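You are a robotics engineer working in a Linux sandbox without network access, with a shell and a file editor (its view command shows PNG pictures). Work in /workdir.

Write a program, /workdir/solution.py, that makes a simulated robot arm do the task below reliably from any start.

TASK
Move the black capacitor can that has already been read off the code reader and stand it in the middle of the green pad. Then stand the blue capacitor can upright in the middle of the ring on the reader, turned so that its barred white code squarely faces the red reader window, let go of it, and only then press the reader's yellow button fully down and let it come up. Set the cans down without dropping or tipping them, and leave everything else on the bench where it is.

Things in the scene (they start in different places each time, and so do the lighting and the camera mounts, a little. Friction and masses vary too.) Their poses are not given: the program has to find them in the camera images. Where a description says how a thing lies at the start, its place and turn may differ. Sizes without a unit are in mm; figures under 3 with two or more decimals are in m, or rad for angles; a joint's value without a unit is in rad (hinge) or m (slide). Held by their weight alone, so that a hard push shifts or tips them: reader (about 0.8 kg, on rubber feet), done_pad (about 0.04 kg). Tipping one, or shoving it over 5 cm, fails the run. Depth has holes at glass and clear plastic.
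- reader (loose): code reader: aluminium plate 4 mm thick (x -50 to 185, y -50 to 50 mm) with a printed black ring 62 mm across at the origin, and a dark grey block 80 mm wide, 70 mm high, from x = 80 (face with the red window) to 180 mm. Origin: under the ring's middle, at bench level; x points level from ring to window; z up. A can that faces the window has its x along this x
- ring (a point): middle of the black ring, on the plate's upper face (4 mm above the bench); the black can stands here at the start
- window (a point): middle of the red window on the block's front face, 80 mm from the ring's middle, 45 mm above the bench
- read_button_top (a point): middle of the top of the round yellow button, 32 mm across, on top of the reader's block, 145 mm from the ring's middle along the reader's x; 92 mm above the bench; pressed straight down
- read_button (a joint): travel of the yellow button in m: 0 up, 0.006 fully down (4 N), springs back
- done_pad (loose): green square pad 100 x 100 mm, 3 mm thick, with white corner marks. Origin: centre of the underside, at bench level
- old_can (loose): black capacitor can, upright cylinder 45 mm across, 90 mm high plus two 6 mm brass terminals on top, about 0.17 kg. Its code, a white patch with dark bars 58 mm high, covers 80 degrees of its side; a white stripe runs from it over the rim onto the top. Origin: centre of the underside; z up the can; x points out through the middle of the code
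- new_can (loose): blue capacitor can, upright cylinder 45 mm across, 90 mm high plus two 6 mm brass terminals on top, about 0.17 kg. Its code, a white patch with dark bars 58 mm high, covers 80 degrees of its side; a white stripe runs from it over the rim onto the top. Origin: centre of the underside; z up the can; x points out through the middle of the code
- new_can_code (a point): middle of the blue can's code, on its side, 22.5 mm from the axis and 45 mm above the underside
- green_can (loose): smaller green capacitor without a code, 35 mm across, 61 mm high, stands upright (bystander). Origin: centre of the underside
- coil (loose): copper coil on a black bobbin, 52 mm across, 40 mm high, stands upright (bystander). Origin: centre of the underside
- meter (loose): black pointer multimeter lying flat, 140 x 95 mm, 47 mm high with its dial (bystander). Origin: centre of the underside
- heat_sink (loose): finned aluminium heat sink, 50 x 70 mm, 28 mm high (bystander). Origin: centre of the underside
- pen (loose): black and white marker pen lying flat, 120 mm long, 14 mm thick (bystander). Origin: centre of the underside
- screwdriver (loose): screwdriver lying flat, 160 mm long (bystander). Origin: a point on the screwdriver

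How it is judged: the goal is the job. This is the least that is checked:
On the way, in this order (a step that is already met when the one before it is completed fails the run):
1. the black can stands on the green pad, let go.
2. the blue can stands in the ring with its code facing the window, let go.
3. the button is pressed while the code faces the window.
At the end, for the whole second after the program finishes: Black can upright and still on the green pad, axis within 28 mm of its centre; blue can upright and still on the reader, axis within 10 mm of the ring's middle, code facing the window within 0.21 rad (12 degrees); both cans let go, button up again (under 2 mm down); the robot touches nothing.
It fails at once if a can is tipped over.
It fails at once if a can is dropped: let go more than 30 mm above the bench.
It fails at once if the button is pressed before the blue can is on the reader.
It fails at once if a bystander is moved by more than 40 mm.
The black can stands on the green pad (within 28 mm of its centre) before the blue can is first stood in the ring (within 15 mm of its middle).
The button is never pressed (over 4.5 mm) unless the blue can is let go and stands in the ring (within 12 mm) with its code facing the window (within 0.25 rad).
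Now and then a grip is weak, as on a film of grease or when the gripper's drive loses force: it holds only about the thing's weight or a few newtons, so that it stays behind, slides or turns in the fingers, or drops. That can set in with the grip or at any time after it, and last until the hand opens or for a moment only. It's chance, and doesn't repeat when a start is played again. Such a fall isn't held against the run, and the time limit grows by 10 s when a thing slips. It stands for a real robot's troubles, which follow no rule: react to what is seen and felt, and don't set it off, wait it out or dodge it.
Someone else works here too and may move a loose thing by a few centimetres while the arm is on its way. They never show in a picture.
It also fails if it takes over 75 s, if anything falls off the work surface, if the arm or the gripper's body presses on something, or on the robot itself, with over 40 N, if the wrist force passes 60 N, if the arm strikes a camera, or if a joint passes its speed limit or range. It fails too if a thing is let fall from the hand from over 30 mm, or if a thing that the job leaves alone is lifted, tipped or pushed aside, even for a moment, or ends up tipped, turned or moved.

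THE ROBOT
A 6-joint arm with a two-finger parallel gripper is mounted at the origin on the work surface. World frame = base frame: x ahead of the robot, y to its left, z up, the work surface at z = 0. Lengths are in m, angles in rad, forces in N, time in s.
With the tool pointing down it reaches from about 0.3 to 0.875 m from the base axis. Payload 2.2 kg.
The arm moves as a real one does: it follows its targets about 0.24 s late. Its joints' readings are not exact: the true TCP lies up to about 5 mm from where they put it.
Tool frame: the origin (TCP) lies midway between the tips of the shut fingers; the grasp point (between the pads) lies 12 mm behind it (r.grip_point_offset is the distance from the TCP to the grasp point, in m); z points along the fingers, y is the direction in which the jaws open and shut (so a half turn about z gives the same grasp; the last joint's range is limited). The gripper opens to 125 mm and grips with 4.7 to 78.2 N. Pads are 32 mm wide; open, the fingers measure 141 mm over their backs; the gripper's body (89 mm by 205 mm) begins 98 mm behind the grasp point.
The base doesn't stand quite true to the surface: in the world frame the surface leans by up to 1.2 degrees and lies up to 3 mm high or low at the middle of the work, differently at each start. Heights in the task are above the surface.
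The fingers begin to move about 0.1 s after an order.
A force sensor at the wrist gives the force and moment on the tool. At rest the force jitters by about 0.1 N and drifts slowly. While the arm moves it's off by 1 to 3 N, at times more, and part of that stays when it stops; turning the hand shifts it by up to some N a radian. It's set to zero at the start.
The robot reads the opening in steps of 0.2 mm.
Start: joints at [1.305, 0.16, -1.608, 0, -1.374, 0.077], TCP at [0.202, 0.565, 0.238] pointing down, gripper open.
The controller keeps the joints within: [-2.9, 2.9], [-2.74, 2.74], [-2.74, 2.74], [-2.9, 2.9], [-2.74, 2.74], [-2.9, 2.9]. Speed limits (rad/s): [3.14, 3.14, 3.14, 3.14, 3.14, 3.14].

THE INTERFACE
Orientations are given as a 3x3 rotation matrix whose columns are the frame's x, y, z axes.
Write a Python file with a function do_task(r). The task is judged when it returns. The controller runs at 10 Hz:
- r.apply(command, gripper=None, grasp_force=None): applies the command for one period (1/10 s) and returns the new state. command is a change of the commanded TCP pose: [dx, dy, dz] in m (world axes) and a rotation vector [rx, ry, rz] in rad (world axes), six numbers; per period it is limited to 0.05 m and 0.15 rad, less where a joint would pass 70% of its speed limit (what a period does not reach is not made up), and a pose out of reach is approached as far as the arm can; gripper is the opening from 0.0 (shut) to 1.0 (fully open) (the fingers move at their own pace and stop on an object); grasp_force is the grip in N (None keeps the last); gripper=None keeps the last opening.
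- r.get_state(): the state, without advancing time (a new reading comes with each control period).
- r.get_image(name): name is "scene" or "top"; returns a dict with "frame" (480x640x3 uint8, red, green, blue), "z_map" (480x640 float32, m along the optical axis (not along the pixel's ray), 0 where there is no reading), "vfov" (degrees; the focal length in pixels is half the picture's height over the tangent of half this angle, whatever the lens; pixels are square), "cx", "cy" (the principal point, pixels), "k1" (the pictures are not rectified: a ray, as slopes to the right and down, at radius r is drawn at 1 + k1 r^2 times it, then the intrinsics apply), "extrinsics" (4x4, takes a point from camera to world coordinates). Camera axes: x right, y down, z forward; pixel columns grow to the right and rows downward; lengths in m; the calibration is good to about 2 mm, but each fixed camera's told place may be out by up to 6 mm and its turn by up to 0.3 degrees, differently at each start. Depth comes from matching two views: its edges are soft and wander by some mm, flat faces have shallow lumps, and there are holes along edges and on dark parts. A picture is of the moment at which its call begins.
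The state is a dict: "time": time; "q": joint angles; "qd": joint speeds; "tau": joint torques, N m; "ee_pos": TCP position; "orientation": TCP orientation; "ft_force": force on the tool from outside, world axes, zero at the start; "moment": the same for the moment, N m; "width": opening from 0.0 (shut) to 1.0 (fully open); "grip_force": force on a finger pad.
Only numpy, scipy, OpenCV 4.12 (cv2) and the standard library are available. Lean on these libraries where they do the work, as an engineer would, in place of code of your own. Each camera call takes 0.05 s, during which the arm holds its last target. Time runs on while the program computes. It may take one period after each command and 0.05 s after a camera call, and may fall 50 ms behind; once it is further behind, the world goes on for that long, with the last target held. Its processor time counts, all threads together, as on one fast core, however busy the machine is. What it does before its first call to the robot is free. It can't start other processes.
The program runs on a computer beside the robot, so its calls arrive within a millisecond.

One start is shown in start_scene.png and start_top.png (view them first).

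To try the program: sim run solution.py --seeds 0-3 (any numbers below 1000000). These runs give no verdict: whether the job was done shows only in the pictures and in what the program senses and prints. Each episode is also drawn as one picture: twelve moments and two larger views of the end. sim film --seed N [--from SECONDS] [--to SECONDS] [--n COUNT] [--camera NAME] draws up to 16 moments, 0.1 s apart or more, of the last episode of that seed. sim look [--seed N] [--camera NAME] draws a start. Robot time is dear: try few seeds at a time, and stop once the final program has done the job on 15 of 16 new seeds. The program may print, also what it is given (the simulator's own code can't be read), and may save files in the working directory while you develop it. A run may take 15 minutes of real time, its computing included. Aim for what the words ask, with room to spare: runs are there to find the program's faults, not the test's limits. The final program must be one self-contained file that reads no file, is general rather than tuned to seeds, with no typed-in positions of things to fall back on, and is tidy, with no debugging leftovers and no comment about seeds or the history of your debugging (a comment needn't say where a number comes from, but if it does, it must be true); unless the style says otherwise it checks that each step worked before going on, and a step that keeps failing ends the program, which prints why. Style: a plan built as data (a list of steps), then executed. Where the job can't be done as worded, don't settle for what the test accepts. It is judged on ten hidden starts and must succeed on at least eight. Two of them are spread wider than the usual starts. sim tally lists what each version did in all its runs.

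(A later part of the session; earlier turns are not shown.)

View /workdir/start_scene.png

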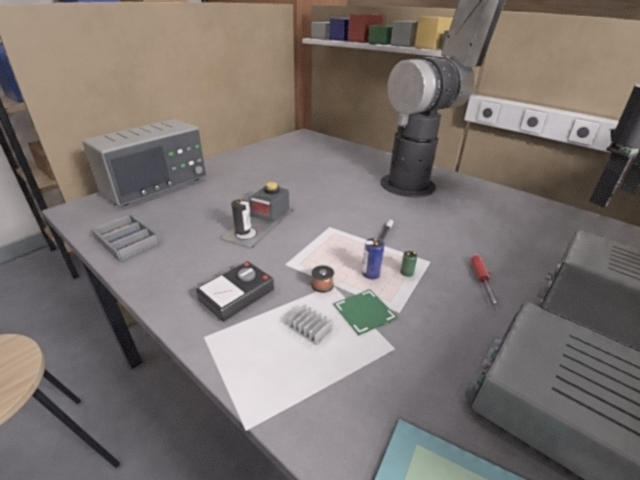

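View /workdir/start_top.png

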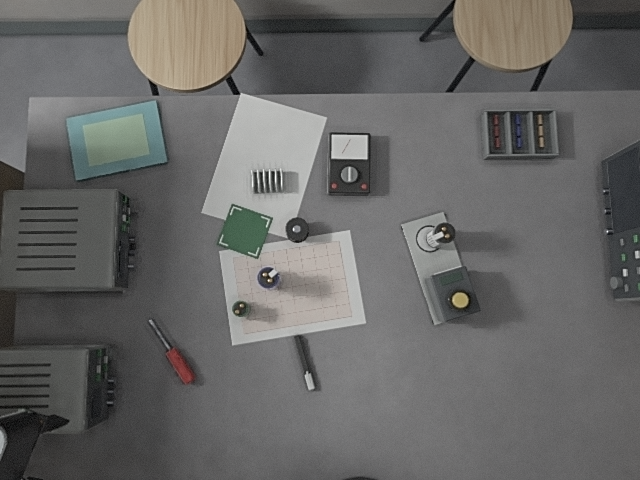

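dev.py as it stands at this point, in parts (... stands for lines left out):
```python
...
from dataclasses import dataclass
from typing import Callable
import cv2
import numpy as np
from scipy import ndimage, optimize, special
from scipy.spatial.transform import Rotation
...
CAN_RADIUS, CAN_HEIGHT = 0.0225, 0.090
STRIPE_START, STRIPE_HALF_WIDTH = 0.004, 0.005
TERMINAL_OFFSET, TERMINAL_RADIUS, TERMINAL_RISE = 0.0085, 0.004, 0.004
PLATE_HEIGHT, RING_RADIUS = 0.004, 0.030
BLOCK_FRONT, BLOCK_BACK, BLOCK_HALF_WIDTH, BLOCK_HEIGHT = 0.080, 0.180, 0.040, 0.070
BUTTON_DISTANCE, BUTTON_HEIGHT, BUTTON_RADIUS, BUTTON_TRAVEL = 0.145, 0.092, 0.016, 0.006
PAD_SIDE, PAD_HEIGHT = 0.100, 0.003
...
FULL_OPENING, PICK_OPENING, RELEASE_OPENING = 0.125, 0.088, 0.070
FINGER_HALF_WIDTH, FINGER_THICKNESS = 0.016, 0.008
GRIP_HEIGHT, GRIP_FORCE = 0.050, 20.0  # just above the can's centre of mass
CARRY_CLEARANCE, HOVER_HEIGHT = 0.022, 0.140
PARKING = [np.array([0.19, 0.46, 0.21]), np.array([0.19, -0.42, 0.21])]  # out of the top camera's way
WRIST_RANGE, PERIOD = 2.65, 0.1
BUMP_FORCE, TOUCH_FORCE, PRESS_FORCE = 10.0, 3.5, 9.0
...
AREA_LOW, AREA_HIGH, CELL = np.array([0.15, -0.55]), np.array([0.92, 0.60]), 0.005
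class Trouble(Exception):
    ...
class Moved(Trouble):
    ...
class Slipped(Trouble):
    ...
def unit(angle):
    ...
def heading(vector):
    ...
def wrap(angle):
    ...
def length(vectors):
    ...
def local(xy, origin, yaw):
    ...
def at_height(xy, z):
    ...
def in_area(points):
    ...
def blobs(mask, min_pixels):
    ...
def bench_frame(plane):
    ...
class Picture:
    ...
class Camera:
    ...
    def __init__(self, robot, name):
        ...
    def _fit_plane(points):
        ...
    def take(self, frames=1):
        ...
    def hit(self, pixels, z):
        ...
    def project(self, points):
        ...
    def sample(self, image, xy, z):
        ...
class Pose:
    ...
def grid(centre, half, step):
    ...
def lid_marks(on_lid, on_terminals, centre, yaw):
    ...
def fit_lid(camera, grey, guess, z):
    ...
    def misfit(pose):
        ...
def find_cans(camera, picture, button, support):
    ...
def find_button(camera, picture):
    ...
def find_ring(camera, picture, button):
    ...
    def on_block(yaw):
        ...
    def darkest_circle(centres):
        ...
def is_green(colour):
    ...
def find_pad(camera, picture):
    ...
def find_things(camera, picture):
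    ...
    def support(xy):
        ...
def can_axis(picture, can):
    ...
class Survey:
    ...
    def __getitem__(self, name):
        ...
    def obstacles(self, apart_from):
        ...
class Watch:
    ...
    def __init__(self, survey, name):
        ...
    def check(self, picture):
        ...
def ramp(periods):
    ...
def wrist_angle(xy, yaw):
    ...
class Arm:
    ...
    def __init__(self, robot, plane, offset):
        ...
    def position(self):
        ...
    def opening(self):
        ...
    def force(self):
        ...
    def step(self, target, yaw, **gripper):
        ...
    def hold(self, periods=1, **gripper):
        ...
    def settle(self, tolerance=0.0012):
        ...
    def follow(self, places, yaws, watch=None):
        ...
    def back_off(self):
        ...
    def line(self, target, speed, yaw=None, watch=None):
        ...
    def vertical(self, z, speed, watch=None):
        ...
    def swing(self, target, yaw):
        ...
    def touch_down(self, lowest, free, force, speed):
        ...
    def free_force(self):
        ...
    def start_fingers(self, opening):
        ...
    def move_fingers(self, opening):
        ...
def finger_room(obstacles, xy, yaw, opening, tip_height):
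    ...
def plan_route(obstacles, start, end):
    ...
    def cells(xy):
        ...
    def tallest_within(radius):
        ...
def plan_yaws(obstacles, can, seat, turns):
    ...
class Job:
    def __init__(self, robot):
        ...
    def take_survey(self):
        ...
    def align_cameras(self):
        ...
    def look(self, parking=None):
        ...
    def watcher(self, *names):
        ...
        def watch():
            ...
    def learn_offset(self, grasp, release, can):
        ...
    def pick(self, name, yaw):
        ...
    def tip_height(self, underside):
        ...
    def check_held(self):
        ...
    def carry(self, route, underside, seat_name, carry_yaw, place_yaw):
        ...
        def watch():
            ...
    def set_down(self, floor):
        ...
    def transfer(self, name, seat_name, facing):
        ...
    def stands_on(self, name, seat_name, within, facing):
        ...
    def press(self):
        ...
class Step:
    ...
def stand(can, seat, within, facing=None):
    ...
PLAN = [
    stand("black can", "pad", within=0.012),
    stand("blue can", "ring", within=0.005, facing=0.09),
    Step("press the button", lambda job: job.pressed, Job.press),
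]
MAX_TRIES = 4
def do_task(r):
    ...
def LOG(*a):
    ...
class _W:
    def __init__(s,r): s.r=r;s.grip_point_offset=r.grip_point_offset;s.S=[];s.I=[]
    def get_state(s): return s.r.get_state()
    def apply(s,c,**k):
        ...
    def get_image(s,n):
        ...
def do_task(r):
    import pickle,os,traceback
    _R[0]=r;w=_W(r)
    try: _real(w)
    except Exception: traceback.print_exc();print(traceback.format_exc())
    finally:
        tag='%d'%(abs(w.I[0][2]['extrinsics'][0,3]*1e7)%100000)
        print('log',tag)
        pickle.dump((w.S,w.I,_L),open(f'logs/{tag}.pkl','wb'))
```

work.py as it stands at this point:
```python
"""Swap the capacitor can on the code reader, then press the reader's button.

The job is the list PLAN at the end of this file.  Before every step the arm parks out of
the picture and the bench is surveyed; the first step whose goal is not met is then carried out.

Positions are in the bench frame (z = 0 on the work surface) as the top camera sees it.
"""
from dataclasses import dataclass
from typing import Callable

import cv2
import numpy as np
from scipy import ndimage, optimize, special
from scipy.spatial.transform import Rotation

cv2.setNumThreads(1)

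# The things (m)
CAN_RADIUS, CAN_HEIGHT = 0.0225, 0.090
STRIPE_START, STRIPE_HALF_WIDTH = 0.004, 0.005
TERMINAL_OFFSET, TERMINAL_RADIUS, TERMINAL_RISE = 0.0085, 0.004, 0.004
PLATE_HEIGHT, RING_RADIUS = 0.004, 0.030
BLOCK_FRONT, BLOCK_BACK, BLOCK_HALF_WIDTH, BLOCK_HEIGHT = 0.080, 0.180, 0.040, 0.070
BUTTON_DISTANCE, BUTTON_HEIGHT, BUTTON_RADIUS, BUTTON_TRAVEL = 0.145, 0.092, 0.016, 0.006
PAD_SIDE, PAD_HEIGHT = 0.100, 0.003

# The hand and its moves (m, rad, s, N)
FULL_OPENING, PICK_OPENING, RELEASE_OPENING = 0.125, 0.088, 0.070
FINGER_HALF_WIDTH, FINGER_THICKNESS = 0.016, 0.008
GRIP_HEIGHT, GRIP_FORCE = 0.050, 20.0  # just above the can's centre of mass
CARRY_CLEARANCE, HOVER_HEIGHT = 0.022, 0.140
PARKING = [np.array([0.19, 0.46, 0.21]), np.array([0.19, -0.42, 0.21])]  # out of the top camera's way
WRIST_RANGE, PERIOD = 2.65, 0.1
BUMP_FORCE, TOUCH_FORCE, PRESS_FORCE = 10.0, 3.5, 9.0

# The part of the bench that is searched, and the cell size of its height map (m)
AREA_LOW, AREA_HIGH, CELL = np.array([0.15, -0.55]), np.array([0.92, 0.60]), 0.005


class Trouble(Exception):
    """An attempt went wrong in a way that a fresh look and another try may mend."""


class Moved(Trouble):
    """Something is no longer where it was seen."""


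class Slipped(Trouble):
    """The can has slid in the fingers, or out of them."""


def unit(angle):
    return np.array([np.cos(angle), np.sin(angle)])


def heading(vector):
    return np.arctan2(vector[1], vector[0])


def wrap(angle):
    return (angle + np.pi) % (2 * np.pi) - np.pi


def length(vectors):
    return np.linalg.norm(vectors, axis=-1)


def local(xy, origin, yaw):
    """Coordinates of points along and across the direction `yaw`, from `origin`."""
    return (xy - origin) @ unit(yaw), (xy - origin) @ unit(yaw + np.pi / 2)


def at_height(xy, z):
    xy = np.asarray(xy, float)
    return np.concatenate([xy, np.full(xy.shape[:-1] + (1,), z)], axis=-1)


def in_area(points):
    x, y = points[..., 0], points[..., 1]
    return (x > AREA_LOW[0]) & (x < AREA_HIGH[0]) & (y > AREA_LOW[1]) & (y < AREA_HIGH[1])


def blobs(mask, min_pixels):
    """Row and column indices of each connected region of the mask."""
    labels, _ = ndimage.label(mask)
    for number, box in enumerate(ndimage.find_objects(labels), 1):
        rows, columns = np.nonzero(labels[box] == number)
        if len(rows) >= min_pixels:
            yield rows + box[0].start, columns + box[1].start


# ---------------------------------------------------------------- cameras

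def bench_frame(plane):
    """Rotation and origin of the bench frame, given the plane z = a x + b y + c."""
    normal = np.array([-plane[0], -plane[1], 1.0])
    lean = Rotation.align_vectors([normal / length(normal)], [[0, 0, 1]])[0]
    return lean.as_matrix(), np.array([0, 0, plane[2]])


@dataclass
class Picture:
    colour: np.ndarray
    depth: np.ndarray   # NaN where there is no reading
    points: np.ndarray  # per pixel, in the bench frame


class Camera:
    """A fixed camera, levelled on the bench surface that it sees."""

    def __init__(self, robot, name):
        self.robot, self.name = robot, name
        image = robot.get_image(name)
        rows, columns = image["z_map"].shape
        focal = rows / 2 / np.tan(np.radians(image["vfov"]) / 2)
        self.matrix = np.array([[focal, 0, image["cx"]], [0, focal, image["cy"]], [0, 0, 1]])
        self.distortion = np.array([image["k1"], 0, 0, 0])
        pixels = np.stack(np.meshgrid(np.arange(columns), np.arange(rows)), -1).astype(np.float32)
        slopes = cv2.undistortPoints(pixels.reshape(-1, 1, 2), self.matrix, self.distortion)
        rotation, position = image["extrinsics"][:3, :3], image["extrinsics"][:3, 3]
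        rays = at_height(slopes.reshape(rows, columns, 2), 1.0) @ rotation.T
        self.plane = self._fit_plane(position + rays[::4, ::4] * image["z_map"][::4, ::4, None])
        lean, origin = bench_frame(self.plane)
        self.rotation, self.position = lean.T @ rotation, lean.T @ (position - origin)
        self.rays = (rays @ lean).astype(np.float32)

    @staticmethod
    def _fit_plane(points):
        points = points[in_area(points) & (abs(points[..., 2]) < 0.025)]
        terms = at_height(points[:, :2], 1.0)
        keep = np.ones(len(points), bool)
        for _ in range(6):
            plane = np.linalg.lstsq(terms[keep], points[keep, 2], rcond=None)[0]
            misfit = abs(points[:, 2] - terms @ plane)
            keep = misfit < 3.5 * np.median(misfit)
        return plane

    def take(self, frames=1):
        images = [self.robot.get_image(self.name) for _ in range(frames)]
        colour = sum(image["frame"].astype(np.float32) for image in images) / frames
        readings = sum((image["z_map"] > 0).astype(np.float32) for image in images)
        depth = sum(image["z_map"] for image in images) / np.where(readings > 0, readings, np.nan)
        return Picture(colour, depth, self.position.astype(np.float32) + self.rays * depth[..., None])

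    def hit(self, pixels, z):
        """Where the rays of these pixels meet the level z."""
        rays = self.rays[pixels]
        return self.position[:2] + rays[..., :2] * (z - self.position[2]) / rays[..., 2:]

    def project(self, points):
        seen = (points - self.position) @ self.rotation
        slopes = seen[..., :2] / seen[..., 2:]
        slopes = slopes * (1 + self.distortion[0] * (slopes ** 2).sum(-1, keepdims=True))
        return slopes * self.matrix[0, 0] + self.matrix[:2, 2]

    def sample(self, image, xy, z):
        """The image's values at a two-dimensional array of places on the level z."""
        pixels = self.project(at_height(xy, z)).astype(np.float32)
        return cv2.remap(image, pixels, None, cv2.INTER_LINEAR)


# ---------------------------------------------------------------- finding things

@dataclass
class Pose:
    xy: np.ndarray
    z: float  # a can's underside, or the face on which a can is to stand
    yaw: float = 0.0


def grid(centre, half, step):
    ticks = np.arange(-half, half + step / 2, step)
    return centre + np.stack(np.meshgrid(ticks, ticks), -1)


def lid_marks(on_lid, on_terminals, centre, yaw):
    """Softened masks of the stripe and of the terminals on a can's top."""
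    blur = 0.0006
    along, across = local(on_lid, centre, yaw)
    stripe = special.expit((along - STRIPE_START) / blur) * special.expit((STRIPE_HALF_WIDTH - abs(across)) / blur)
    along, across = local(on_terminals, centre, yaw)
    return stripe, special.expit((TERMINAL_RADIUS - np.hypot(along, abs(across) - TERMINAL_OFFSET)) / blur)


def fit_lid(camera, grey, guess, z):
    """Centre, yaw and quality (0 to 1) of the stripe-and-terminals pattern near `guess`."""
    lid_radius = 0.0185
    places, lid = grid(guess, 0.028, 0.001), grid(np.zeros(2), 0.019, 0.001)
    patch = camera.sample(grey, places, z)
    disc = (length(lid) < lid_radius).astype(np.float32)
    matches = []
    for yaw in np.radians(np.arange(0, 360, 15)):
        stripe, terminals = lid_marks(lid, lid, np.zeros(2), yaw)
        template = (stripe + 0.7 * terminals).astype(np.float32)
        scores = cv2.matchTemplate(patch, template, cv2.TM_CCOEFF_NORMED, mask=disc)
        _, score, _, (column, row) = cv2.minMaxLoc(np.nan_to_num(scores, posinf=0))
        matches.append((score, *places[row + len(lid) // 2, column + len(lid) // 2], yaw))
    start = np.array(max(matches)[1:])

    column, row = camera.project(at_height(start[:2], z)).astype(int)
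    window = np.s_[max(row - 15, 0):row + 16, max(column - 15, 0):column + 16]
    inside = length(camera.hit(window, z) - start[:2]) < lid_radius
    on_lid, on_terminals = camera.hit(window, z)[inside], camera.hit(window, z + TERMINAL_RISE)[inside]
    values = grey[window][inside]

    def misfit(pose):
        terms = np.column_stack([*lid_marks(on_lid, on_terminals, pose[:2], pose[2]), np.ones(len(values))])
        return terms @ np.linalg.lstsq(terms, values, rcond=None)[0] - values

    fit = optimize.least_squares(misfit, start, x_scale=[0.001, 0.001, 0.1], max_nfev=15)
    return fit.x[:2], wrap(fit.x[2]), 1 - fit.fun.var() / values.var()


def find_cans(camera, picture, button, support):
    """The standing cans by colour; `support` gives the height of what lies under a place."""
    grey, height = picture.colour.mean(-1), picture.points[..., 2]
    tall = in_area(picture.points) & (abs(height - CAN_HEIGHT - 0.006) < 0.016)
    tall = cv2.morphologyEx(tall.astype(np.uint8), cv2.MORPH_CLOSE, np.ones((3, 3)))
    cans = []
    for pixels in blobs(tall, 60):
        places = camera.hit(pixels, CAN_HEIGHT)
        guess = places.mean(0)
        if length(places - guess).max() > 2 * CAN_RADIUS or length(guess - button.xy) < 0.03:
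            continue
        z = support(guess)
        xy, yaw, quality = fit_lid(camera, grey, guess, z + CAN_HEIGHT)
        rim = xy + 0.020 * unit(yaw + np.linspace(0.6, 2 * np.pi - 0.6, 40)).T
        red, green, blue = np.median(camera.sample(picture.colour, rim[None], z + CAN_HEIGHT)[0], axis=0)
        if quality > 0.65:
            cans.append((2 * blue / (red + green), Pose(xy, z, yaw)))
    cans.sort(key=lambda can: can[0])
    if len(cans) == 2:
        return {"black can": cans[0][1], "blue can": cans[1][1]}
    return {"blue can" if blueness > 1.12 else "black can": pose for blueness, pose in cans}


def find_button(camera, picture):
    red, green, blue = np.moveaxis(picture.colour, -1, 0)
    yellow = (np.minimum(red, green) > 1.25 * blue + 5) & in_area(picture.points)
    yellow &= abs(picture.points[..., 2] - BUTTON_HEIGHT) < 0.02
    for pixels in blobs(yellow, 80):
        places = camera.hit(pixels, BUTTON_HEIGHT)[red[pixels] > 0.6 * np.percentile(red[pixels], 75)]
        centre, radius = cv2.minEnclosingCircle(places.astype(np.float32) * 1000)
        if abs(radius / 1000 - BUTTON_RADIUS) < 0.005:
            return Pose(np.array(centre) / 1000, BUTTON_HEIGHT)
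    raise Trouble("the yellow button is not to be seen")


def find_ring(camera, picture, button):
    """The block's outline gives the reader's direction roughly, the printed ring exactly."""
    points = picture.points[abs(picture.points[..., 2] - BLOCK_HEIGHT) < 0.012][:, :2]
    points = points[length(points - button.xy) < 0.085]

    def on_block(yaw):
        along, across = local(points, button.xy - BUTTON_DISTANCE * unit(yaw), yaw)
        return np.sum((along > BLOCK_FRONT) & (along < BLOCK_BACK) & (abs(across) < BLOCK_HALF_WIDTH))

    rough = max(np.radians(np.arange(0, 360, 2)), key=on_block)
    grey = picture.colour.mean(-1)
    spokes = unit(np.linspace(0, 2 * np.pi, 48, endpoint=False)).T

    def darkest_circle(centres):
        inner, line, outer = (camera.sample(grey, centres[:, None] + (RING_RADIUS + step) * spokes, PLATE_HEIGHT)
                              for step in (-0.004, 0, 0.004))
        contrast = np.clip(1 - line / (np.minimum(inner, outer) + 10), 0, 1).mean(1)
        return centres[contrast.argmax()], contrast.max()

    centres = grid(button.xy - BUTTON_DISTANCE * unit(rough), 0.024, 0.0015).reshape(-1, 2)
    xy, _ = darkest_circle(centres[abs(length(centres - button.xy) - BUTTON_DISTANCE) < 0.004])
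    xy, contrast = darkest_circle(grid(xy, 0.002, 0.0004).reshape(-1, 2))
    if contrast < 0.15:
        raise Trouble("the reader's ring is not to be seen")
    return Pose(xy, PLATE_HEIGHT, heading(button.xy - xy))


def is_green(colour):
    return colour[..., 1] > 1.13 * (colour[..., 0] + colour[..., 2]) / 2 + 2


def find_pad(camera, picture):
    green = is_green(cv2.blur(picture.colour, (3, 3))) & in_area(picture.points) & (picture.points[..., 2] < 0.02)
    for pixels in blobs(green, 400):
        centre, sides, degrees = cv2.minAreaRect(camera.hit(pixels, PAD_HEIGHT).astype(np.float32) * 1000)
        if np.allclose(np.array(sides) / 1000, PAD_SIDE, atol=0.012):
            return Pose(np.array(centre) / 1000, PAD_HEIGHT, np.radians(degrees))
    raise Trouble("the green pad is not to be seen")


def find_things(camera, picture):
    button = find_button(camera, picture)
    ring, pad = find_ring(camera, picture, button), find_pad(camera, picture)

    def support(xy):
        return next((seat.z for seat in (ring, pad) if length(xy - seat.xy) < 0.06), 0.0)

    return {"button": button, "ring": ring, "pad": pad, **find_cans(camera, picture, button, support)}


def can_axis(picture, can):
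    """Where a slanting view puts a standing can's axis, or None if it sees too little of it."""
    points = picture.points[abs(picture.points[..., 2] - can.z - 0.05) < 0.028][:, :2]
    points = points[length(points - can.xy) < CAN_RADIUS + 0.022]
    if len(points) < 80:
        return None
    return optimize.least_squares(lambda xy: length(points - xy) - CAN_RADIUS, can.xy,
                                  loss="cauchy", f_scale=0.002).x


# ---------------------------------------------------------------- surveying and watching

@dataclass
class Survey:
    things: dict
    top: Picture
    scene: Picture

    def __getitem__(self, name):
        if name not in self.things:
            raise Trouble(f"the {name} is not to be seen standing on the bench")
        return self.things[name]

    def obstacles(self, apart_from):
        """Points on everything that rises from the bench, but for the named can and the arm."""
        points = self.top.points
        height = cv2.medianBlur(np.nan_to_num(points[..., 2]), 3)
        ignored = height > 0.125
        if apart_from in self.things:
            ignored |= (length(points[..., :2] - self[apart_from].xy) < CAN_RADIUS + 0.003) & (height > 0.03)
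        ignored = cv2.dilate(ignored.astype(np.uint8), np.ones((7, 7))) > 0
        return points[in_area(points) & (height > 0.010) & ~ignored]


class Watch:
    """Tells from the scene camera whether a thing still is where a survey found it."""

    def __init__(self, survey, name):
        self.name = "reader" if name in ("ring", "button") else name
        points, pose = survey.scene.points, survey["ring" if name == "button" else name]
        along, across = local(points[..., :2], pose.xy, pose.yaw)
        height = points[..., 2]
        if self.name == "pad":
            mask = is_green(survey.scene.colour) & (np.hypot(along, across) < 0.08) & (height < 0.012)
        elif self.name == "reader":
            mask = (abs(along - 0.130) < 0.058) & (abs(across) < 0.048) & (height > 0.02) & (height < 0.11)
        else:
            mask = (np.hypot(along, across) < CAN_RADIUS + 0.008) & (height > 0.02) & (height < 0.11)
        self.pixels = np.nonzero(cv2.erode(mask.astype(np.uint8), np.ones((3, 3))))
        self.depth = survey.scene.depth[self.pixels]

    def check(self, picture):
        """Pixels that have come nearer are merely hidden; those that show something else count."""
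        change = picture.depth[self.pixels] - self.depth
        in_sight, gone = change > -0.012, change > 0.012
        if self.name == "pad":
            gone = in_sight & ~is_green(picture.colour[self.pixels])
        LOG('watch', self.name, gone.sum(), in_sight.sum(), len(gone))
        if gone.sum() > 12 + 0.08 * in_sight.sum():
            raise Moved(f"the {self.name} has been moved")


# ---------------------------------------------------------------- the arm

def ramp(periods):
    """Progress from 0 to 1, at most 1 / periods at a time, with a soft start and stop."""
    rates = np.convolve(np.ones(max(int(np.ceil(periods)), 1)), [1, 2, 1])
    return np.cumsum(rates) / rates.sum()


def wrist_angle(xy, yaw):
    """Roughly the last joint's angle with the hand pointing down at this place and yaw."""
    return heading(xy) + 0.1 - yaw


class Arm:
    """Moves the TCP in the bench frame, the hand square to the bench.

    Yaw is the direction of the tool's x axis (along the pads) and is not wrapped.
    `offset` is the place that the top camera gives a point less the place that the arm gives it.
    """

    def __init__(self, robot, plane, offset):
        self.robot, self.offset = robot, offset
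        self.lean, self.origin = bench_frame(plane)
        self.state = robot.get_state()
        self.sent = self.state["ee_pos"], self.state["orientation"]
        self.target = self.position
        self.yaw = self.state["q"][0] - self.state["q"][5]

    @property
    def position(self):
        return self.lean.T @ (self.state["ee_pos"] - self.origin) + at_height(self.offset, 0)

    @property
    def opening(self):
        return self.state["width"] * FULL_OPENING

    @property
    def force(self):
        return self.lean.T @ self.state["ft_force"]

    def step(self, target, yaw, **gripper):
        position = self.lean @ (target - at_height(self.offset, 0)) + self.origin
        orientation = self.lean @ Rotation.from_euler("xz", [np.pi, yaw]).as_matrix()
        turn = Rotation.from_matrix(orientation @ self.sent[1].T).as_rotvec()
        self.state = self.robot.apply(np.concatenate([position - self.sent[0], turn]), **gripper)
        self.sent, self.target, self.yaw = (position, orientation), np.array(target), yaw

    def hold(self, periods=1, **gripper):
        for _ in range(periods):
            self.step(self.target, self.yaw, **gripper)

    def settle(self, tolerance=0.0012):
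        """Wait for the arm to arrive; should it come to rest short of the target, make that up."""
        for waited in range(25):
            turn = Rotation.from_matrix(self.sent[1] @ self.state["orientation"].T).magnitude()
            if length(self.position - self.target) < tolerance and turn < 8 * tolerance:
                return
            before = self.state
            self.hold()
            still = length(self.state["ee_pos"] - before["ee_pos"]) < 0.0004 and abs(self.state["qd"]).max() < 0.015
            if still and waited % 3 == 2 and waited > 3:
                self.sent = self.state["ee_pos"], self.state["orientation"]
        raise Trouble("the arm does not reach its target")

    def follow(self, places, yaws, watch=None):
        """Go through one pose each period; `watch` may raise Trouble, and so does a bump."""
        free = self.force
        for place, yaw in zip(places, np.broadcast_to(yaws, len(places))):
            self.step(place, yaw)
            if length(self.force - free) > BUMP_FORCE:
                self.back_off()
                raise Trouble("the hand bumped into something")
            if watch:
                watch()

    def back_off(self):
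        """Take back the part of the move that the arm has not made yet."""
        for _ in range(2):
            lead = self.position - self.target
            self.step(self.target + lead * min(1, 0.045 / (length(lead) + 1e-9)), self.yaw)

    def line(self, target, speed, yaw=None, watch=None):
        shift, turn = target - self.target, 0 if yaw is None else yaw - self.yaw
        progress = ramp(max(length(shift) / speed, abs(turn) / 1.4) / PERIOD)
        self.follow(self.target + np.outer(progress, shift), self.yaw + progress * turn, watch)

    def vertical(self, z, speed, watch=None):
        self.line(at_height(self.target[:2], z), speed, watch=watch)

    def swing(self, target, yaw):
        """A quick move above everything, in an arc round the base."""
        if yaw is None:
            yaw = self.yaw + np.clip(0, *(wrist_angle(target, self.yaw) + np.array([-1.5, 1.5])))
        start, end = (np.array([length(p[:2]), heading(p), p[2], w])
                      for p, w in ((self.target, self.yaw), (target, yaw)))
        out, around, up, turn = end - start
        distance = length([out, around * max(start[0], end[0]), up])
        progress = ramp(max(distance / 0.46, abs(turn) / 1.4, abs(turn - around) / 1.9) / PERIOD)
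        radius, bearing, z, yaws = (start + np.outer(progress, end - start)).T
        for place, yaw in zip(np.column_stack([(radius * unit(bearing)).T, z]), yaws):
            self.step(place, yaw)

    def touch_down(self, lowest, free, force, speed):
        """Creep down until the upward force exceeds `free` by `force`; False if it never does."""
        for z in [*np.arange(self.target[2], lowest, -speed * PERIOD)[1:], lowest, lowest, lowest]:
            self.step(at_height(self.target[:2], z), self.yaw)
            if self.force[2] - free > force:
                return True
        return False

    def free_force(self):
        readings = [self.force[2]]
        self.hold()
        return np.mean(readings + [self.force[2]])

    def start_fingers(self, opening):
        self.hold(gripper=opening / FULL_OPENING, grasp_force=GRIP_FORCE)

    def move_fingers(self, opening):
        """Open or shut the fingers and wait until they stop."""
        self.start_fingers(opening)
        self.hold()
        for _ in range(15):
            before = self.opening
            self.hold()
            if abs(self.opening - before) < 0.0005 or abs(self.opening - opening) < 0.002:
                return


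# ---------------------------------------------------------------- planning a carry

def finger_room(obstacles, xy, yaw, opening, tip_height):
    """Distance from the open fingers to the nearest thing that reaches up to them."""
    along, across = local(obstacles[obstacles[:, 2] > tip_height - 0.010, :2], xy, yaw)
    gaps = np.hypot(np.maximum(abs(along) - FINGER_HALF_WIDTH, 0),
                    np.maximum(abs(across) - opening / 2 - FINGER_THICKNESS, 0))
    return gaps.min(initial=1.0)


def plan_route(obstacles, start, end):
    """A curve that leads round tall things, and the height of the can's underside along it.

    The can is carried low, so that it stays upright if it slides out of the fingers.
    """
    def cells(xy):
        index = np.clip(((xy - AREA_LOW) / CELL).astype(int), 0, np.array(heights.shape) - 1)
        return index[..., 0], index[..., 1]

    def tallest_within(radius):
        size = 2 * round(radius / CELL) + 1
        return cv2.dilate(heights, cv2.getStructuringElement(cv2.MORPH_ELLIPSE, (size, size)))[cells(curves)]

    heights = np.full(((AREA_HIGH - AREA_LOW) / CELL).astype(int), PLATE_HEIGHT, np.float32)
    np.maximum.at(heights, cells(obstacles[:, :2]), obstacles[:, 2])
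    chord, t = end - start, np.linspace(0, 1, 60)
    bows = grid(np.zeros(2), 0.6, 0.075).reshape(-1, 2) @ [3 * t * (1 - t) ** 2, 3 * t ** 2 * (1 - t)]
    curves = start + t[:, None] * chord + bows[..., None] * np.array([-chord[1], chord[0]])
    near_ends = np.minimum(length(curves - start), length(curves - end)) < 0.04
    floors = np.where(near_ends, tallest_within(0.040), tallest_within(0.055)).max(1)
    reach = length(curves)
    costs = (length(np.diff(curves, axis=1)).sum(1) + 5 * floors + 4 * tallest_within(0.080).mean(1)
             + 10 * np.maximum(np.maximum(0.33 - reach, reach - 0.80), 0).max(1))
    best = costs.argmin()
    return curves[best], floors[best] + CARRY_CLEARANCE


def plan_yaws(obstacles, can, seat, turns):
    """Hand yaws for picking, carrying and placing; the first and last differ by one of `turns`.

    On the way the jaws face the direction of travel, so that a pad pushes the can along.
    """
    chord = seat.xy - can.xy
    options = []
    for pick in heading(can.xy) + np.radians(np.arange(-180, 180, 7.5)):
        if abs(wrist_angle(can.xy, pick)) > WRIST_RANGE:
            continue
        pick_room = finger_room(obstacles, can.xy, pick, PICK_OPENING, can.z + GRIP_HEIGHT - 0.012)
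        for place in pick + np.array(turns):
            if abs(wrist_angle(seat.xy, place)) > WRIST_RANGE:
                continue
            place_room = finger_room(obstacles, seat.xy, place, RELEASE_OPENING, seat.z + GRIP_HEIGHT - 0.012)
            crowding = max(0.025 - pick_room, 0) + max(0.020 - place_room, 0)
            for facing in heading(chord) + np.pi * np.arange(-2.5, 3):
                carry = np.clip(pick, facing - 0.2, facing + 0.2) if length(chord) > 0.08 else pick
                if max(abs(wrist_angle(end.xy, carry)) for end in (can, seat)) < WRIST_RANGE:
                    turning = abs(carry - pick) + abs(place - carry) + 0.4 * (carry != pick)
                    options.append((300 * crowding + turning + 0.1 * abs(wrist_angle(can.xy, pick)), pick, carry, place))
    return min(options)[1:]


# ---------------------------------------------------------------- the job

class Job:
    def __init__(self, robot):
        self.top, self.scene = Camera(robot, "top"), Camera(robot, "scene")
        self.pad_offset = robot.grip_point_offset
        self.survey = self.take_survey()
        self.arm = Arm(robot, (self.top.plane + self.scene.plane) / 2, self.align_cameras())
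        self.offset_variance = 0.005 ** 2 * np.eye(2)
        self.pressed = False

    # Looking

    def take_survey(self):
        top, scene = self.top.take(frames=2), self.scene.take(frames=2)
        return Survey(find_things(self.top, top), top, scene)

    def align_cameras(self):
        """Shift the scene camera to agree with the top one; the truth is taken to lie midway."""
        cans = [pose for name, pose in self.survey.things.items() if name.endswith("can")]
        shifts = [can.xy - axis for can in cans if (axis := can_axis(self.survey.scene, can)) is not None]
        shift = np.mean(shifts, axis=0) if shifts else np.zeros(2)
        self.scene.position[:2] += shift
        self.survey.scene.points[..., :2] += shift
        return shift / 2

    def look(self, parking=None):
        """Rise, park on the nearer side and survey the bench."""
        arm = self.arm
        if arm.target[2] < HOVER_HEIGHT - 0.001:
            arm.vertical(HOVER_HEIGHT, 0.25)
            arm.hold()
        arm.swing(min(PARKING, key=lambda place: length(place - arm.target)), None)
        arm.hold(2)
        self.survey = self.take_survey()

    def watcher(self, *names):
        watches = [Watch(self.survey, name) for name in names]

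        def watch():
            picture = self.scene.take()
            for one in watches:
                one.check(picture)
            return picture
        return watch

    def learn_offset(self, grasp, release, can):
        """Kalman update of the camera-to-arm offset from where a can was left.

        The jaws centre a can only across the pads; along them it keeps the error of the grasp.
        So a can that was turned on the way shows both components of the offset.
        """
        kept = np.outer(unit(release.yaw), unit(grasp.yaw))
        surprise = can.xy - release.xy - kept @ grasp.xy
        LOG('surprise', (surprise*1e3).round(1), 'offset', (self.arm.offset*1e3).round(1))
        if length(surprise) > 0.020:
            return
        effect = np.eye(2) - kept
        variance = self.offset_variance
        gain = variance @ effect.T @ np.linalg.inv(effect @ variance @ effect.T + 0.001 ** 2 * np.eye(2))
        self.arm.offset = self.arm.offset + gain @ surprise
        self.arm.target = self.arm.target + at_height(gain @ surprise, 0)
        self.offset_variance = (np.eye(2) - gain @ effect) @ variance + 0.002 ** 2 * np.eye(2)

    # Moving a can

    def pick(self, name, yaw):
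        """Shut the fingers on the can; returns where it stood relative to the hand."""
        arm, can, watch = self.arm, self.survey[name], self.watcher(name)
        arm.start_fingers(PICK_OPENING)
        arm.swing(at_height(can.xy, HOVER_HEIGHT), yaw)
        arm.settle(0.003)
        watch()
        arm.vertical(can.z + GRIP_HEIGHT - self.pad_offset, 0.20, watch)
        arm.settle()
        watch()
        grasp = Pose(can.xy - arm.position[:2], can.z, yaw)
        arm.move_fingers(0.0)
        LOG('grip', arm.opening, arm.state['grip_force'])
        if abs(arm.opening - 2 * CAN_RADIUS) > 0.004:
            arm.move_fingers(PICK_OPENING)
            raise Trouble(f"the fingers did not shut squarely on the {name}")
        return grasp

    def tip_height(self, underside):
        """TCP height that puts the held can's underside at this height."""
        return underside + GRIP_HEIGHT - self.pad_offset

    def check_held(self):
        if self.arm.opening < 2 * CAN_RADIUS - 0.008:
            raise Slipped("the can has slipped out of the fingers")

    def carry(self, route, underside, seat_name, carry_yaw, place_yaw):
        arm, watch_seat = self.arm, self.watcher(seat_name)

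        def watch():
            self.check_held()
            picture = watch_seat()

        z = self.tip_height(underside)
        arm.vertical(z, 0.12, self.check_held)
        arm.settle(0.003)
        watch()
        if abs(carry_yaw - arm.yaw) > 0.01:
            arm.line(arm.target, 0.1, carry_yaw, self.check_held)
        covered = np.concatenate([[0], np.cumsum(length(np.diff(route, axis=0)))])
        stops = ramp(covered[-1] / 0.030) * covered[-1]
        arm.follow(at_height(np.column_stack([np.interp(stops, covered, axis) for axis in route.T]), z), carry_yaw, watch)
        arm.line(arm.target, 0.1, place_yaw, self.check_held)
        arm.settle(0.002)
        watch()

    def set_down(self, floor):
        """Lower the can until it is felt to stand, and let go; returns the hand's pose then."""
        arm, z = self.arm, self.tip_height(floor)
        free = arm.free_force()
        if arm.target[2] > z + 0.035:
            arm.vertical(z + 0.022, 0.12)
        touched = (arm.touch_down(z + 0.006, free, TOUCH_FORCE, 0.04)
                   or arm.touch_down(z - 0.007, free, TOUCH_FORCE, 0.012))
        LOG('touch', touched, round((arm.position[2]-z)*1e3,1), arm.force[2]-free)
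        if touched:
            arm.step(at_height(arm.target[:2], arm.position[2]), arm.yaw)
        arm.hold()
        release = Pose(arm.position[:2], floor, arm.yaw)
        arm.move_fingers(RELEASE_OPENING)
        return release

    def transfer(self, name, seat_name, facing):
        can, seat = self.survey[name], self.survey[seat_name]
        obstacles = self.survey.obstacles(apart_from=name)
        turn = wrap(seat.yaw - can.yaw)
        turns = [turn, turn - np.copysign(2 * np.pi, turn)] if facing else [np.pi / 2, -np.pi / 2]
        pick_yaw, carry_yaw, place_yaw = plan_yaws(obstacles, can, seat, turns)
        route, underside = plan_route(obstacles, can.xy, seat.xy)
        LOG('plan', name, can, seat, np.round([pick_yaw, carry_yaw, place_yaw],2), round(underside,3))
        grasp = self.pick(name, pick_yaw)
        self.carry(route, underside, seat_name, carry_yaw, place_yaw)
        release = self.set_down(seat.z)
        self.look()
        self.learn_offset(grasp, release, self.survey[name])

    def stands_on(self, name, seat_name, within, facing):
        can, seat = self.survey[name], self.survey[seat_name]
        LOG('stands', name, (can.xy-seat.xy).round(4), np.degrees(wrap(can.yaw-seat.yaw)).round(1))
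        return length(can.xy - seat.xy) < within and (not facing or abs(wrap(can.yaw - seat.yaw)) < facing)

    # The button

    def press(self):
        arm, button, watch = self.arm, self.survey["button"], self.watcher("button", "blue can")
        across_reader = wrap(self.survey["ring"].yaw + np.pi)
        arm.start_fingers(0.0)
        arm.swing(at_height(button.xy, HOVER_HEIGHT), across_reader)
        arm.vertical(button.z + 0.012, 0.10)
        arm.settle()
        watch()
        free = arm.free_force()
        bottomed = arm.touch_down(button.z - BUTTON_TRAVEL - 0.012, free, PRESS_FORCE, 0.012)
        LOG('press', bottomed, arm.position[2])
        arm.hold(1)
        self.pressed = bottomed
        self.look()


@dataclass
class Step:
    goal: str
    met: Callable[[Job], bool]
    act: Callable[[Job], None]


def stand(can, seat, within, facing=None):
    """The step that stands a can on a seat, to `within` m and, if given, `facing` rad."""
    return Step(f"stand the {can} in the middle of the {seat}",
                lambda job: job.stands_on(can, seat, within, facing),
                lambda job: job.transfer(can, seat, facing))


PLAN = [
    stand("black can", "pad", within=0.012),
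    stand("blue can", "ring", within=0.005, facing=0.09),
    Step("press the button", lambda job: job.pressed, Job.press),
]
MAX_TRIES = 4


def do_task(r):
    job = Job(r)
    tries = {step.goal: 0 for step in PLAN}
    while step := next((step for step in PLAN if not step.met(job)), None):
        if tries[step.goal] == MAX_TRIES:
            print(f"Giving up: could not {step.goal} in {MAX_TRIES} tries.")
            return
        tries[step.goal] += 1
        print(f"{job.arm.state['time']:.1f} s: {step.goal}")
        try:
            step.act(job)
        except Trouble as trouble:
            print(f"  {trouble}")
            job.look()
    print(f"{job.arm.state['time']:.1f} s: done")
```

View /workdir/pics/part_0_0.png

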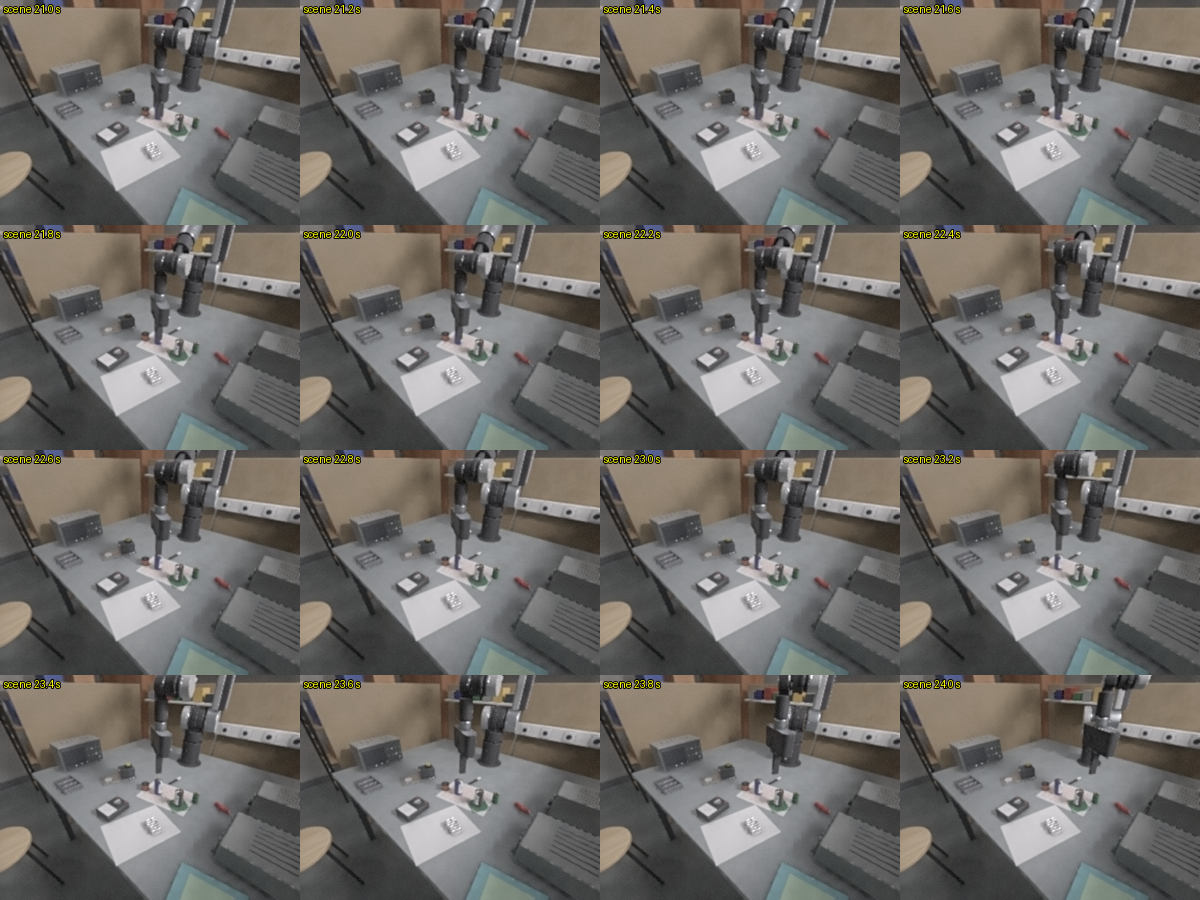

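```bash
cd /workdir; rm logs/*; python3 - <<'E'
s=open('harness.txt').read()
s=s.replace("pickle.dump((w.S,w.I,_L)","""I=[(n,st,{**im,'frame':cv2.imencode('.jpg',im['frame'],[1,97])[1],'z_map':cv2.imencode('.png',(np.clip(im['z_map'],0,2)*2000).astype('u2'))[1]}) for n,st,im in w.I]
        pickle.dump((w.S,I,[tuple(x if not isinstance(x,Pose) else (x.xy,x.z,x.yaw) for x in l) for l in _L])""")
open('harness.txt','w').write(s)
s=open('work.py').read()
s=s.replace("""        arm.hold(1)
        self.pressed = bottomed
""","""        arm.hold(1)
        arm.back_off()
        arm.step(at_height(arm.target[:2], arm.position[2] + 0.004), arm.yaw)
        arm.hold(2)
        self.pressed = bottomed
""")
s=s.replace("LOG('plan', name, can, seat,","LOG('plan', name, can.xy.round(3), seat.xy.round(3),")
open('work.py','w').write(s)
E
cat work.py harness.txt > dev.py; sim run dev.py --seeds 2-7 | grep -v stands; ls -la logs
```

```text
seed 2: ran (13.61 s, 0.46 s of it while the program computed)
  peaks (forces smoothed over 0.04 s; joint_speed as a share of its limit): {'wrist_N': 3.79, 'joint_speed': 0.23}; upsets: ['done_pad was moved 19 mm at 9.5 s']
  printed:
    Traceback (most recent call last):
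      File "/workdir/dev.py", line 774, in do_task
        try: _real(w)
             ~~~~~^^^
      File "/workdir/dev.py", line 744, in do_task
        while step := next((step for step in PLAN if not step.met(job)), None):
                      ~~~~^^^^^^^^^^^^^^^^^^^^^^^^^^^^^^^^^^^^^^^^^^^^^^^^^^^^
      File "/workdir/dev.py", line 744, in <genexpr>
        while step := next((step for step in PLAN if not step.met(job)), None):
                                                         ~~~~~~~~^^^^^
      File "/workdir/dev.py", line 729, in <lambda>
        can, seat = self.survey[name], self.survey[seat_name]
                    ~~~~~~~~~~~^^^^^^
      File "/workdir/dev.py", line 319, in __getitem__
        raise Trouble(f"the {name} is not to be seen standing on the bench")
    program.Trouble: the black can is not to be seen standing on the bench
    0.4 s: stand the black can in the middle of the pad
        [0.4] plan black can [ 0.556 -0.166] [0.606 0.388] [-0.16 -0.16 -1.73] 0.067
        [6.0] grip 0.04442978246960972 19.999249577522278
      the pad has been moved
    Traceback (most recent call last):
      File "/workdir/dev.py", line 774, in do_task
        try: _real(w)
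             ~~~~~^^^
      File "/workdir/dev.py", line 744, in do_task
        while step := next((step for step in PLAN if not step.met(job)), None):
                      ~~~~^^^^^^^^^^^^^^^^^^^^^^^^^^^^^^^^^^^^^^^^^^^^^^^^^^^^
      File "/workdir/dev.py", line 744, in <genexpr>
        while step := next((step for step in PLAN if not step.met(job)), None):
                                                         ~~~~~~~~^^^^^
      File "/workdir/dev.py", line 729, in <lambda>
        can, seat = self.survey[name], self.survey[seat_name]
                    ~~~~~~~~~~~^^^^^^
      File "/workdir/dev.py", line 319, in __getitem__
        raise Trouble(f"the {name} is not to be seen standing on the bench")
    program.Trouble: the black can is not to be seen standing on the bench
    
    log 31099
seed 3: ran (10.79 s, 0.39 s of it while the program computed)
  peaks (forces smoothed over 0.04 s; joint_speed as a share of its limit): {'wrist_N': 3.8, 'joint_speed': 0.26}; upsets: ['done_pad was moved 25 mm at 1.6 s']
  printed:
    Traceback (most recent call last):
      File "/workdir/dev.py", line 774, in do_task
        try: _real(w)
             ~~~~~^^^
      File "/workdir/dev.py", line 744, in do_task
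        while step := next((step for step in PLAN if not step.met(job)), None):
                      ~~~~^^^^^^^^^^^^^^^^^^^^^^^^^^^^^^^^^^^^^^^^^^^^^^^^^^^^
      File "/workdir/dev.py", line 744, in <genexpr>
        while step := next((step for step in PLAN if not step.met(job)), None):
                                                         ~~~~~~~~^^^^^
      File "/workdir/dev.py", line 729, in <lambda>
        can, seat = self.survey[name], self.survey[seat_name]
                    ~~~~~~~~~~~^^^^^^
      File "/workdir/dev.py", line 319, in __getitem__
        raise Trouble(f"the {name} is not to be seen standing on the bench")
    program.Trouble: the black can is not to be seen standing on the bench
    0.4 s: stand the black can in the middle of the pad
        [0.5] plan black can [ 0.45  -0.239] [0.619 0.25 ] [-0.36 -0.36 -1.93] 0.067
        [6.2] grip 0.04459373000639795 19.998588378482868
      the pad has been moved
    Traceback (most recent call last):
      File "/workdir/dev.py", line 774, in do_task
        try: _real(w)
             ~~~~~^^^
      File "/workdir/dev.py", line 744, in do_task
        while step := next((step for step in PLAN if not step.met(job)), None):
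                      ~~~~^^^^^^^^^^^^^^^^^^^^^^^^^^^^^^^^^^^^^^^^^^^^^^^^^^^^
      File "/workdir/dev.py", line 744, in <genexpr>
        while step := next((step for step in PLAN if not step.met(job)), None):
                                                         ~~~~~~~~^^^^^
      File "/workdir/dev.py", line 729, in <lambda>
        can, seat = self.survey[name], self.survey[seat_name]
                    ~~~~~~~~~~~^^^^^^
      File "/workdir/dev.py", line 319, in __getitem__
        raise Trouble(f"the {name} is not to be seen standing on the bench")
    program.Trouble: the black can is not to be seen standing on the bench
    
    log 59624
seed 4: ran (47.77 s, 0.92 s of it while the program computed)
  peaks (forces smoothed over 0.04 s; joint_speed as a share of its limit): {'wrist_N': 19.27, 'joint_speed': 0.55}
  printed:
    0.4 s: stand the black can in the middle of the pad
        [0.4] plan black can [ 0.65 -0.12] [0.556 0.284] [ 0.08  0.08 -1.49] 0.06
        [6.0] grip 0.04442978246960972 20.000455901026726
        [13.7] touch True -1.2 6.391676539201604
        [16.6] surprise [-1.7 -5.9] offset [0.1 0.9]
    16.4 s: stand the blue can in the middle of the ring
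        [16.7] plan blue can [0.401 0.332] [ 0.668 -0.12 ] [ 0.69  0.69 -1.56] 0.066
        [20.3] grip 0.04459373000639795 19.99951533973217
      the hand bumped into something
    22.8 s: stand the blue can in the middle of the ring
        [23.1] plan blue can [0.4   0.335] [ 0.668 -0.121] [ 0.7   0.7  -1.73] 0.065
        [26.6] grip 0.04442978246960972 19.99924175441265
        [35.3] touch True 2.6 5.34362241894736
        [38.7] surprise [-2.8  4. ] offset [-1.8 -2.7]
    38.5 s: press the button
        [42.9] press True 0.08992291447913366
    45.7 s: done
    log 16464
seed 5: ran (40.62 s, 0.77 s of it while the program computed)
  peaks (forces smoothed over 0.04 s; joint_speed as a share of its limit): {'wrist_N': 21.02, 'joint_speed': 0.44}
  printed:
    0.3 s: stand the black can in the middle of the pad
        [0.4] plan black can [ 0.658 -0.144] [0.443 0.247] [ 0.31  0.31 -1.26] 0.071
        [6.1] grip 0.04426583493282149 19.999950416386127
        [14.0] touch True -1.4 6.367544277409841
        [16.7] surprise [2.7 0.1] offset [-1.   1.3]
    16.4 s: stand the blue can in the middle of the ring
        [16.8] plan blue can [0.607 0.134] [ 0.66  -0.138] [ 0.35  0.35 -2.71] 0.026
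        [20.9] grip 0.04426583493282149 19.997126050293446
        [28.1] touch True 0.8 9.562140252071018
        [31.5] surprise [-3.6 -0.3] offset [ 2.2 -0.9]
    31.2 s: press the button
        [36.0] press True 0.09132949942885146
    38.6 s: done
    log 64387
seed 6: ran (15.22 s, 0.42 s of it while the program computed)
  peaks (forces smoothed over 0.04 s; joint_speed as a share of its limit): {'wrist_N': 3.6, 'joint_speed': 0.42}
  printed:
    Traceback (most recent call last):
      File "/workdir/dev.py", line 774, in do_task
        try: _real(w)
             ~~~~~^^^
      File "/workdir/dev.py", line 744, in do_task
        while step := next((step for step in PLAN if not step.met(job)), None):
                      ~~~~^^^^^^^^^^^^^^^^^^^^^^^^^^^^^^^^^^^^^^^^^^^^^^^^^^^^
      File "/workdir/dev.py", line 744, in <genexpr>
        while step := next((step for step in PLAN if not step.met(job)), None):
                                                         ~~~~~~~~^^^^^
      File "/workdir/dev.py", line 729, in <lambda>
        can, seat = self.survey[name], self.survey[seat_name]
                    ~~~~~~~~~~~^^^^^^
      File "/workdir/dev.py", line 319, in __getitem__
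        raise Trouble(f"the {name} is not to be seen standing on the bench")
    program.Trouble: the black can is not to be seen standing on the bench
    0.3 s: stand the black can in the middle of the pad
        [0.4] plan black can [ 0.627 -0.208] [0.546 0.282] [ 0.07  0.07 -1.5 ] 0.026
        [5.9] grip 0.04459373000639795 19.998313655813718
      the pad has been moved
    Traceback (most recent call last):
      File "/workdir/dev.py", line 774, in do_task
        try: _real(w)
             ~~~~~^^^
      File "/workdir/dev.py", line 744, in do_task
        while step := next((step for step in PLAN if not step.met(job)), None):
                      ~~~~^^^^^^^^^^^^^^^^^^^^^^^^^^^^^^^^^^^^^^^^^^^^^^^^^^^^
      File "/workdir/dev.py", line 744, in <genexpr>
        while step := next((step for step in PLAN if not step.met(job)), None):
                                                         ~~~~~~~~^^^^^
      File "/workdir/dev.py", line 729, in <lambda>
        can, seat = self.survey[name], self.survey[seat_name]
                    ~~~~~~~~~~~^^^^^^
      File "/workdir/dev.py", line 319, in __getitem__
        raise Trouble(f"the {name} is not to be seen standing on the bench")
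    program.Trouble: the black can is not to be seen standing on the bench
    
    log 6585
seed 7: ran (49.18 s, 1.12 s of it while the program computed)
  peaks (forces smoothed over 0.04 s; joint_speed as a share of its limit): {'wrist_N': 21.65, 'joint_speed': 0.51}
  printed:
    0.4 s: stand the black can in the middle of the pad
        [0.4] plan black can [ 0.543 -0.204] [0.632 0.339] [-0.23 -0.23 -1.8 ] 0.065
        [6.1] grip 0.04442978246960972 20.00074692070484
        [14.4] touch True 0.2 5.312325241450246
        [17.4] surprise [-2.8 -1.5] offset [ 1.8 -2. ]
    17.2 s: stand the blue can in the middle of the ring
        [17.4] plan blue can [0.412 0.244] [ 0.559 -0.206] [0.4  0.4  0.62] 0.036
        [21.1] grip 0.04442978246960972 19.999567234708326
        [27.1] touch True 2.6 6.425407875465189
        [30.1] surprise [ 0.9 -0.3] offset [-0.3 -1.3]
    29.8 s: stand the blue can in the middle of the ring
        [30.1] plan blue can [ 0.561 -0.208] [ 0.56  -0.206] [-0.22 -0.22 -0.11] 0.043
        [34.1] grip 0.04442978246960972 20.00046841800213
        [37.9] touch True -0.0 4.457098663547578
        [40.9] surprise [-0.3 -0.6] offset [-0.  -1.7]
    40.6 s: press the button
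        [44.6] press True 0.08988787401644042
    46.9 s: done
    log 14347
seed 2 drawn, picture: /workdir/pics/film_19_2.png
seed 3 drawn, picture: /workdir/pics/film_19_3.png
seed 4 drawn, picture: /workdir/pics/film_19_4.png
seed 5 drawn, picture: /workdir/pics/film_19_5.png
seed 6 drawn, picture: /workdir/pics/film_19_6.png
seed 7 drawn, picture: /workdir/pics/film_19_7.png
6 run
total 135844
drwxr-xr-x 2 agent agent     4096 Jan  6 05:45 .
drwxr-xr-x 5 agent agent     4096 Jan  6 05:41 ..
-rw-r--r-- 1 agent agent 38304511 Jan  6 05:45 14347.pkl
-rw-r--r-- 1 agent agent 36205685 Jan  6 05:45 16464.pkl
-rw-r--r-- 1 agent agent 14148547 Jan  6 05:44 31099.pkl
-rw-r--r-- 1 agent agent  7529557 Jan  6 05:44 59624.pkl
-rw-r--r-- 1 agent agent 27633497 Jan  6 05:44 64387.pkl
-rw-r--r-- 1 agent agent 15259497 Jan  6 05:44 6585.pkl
```

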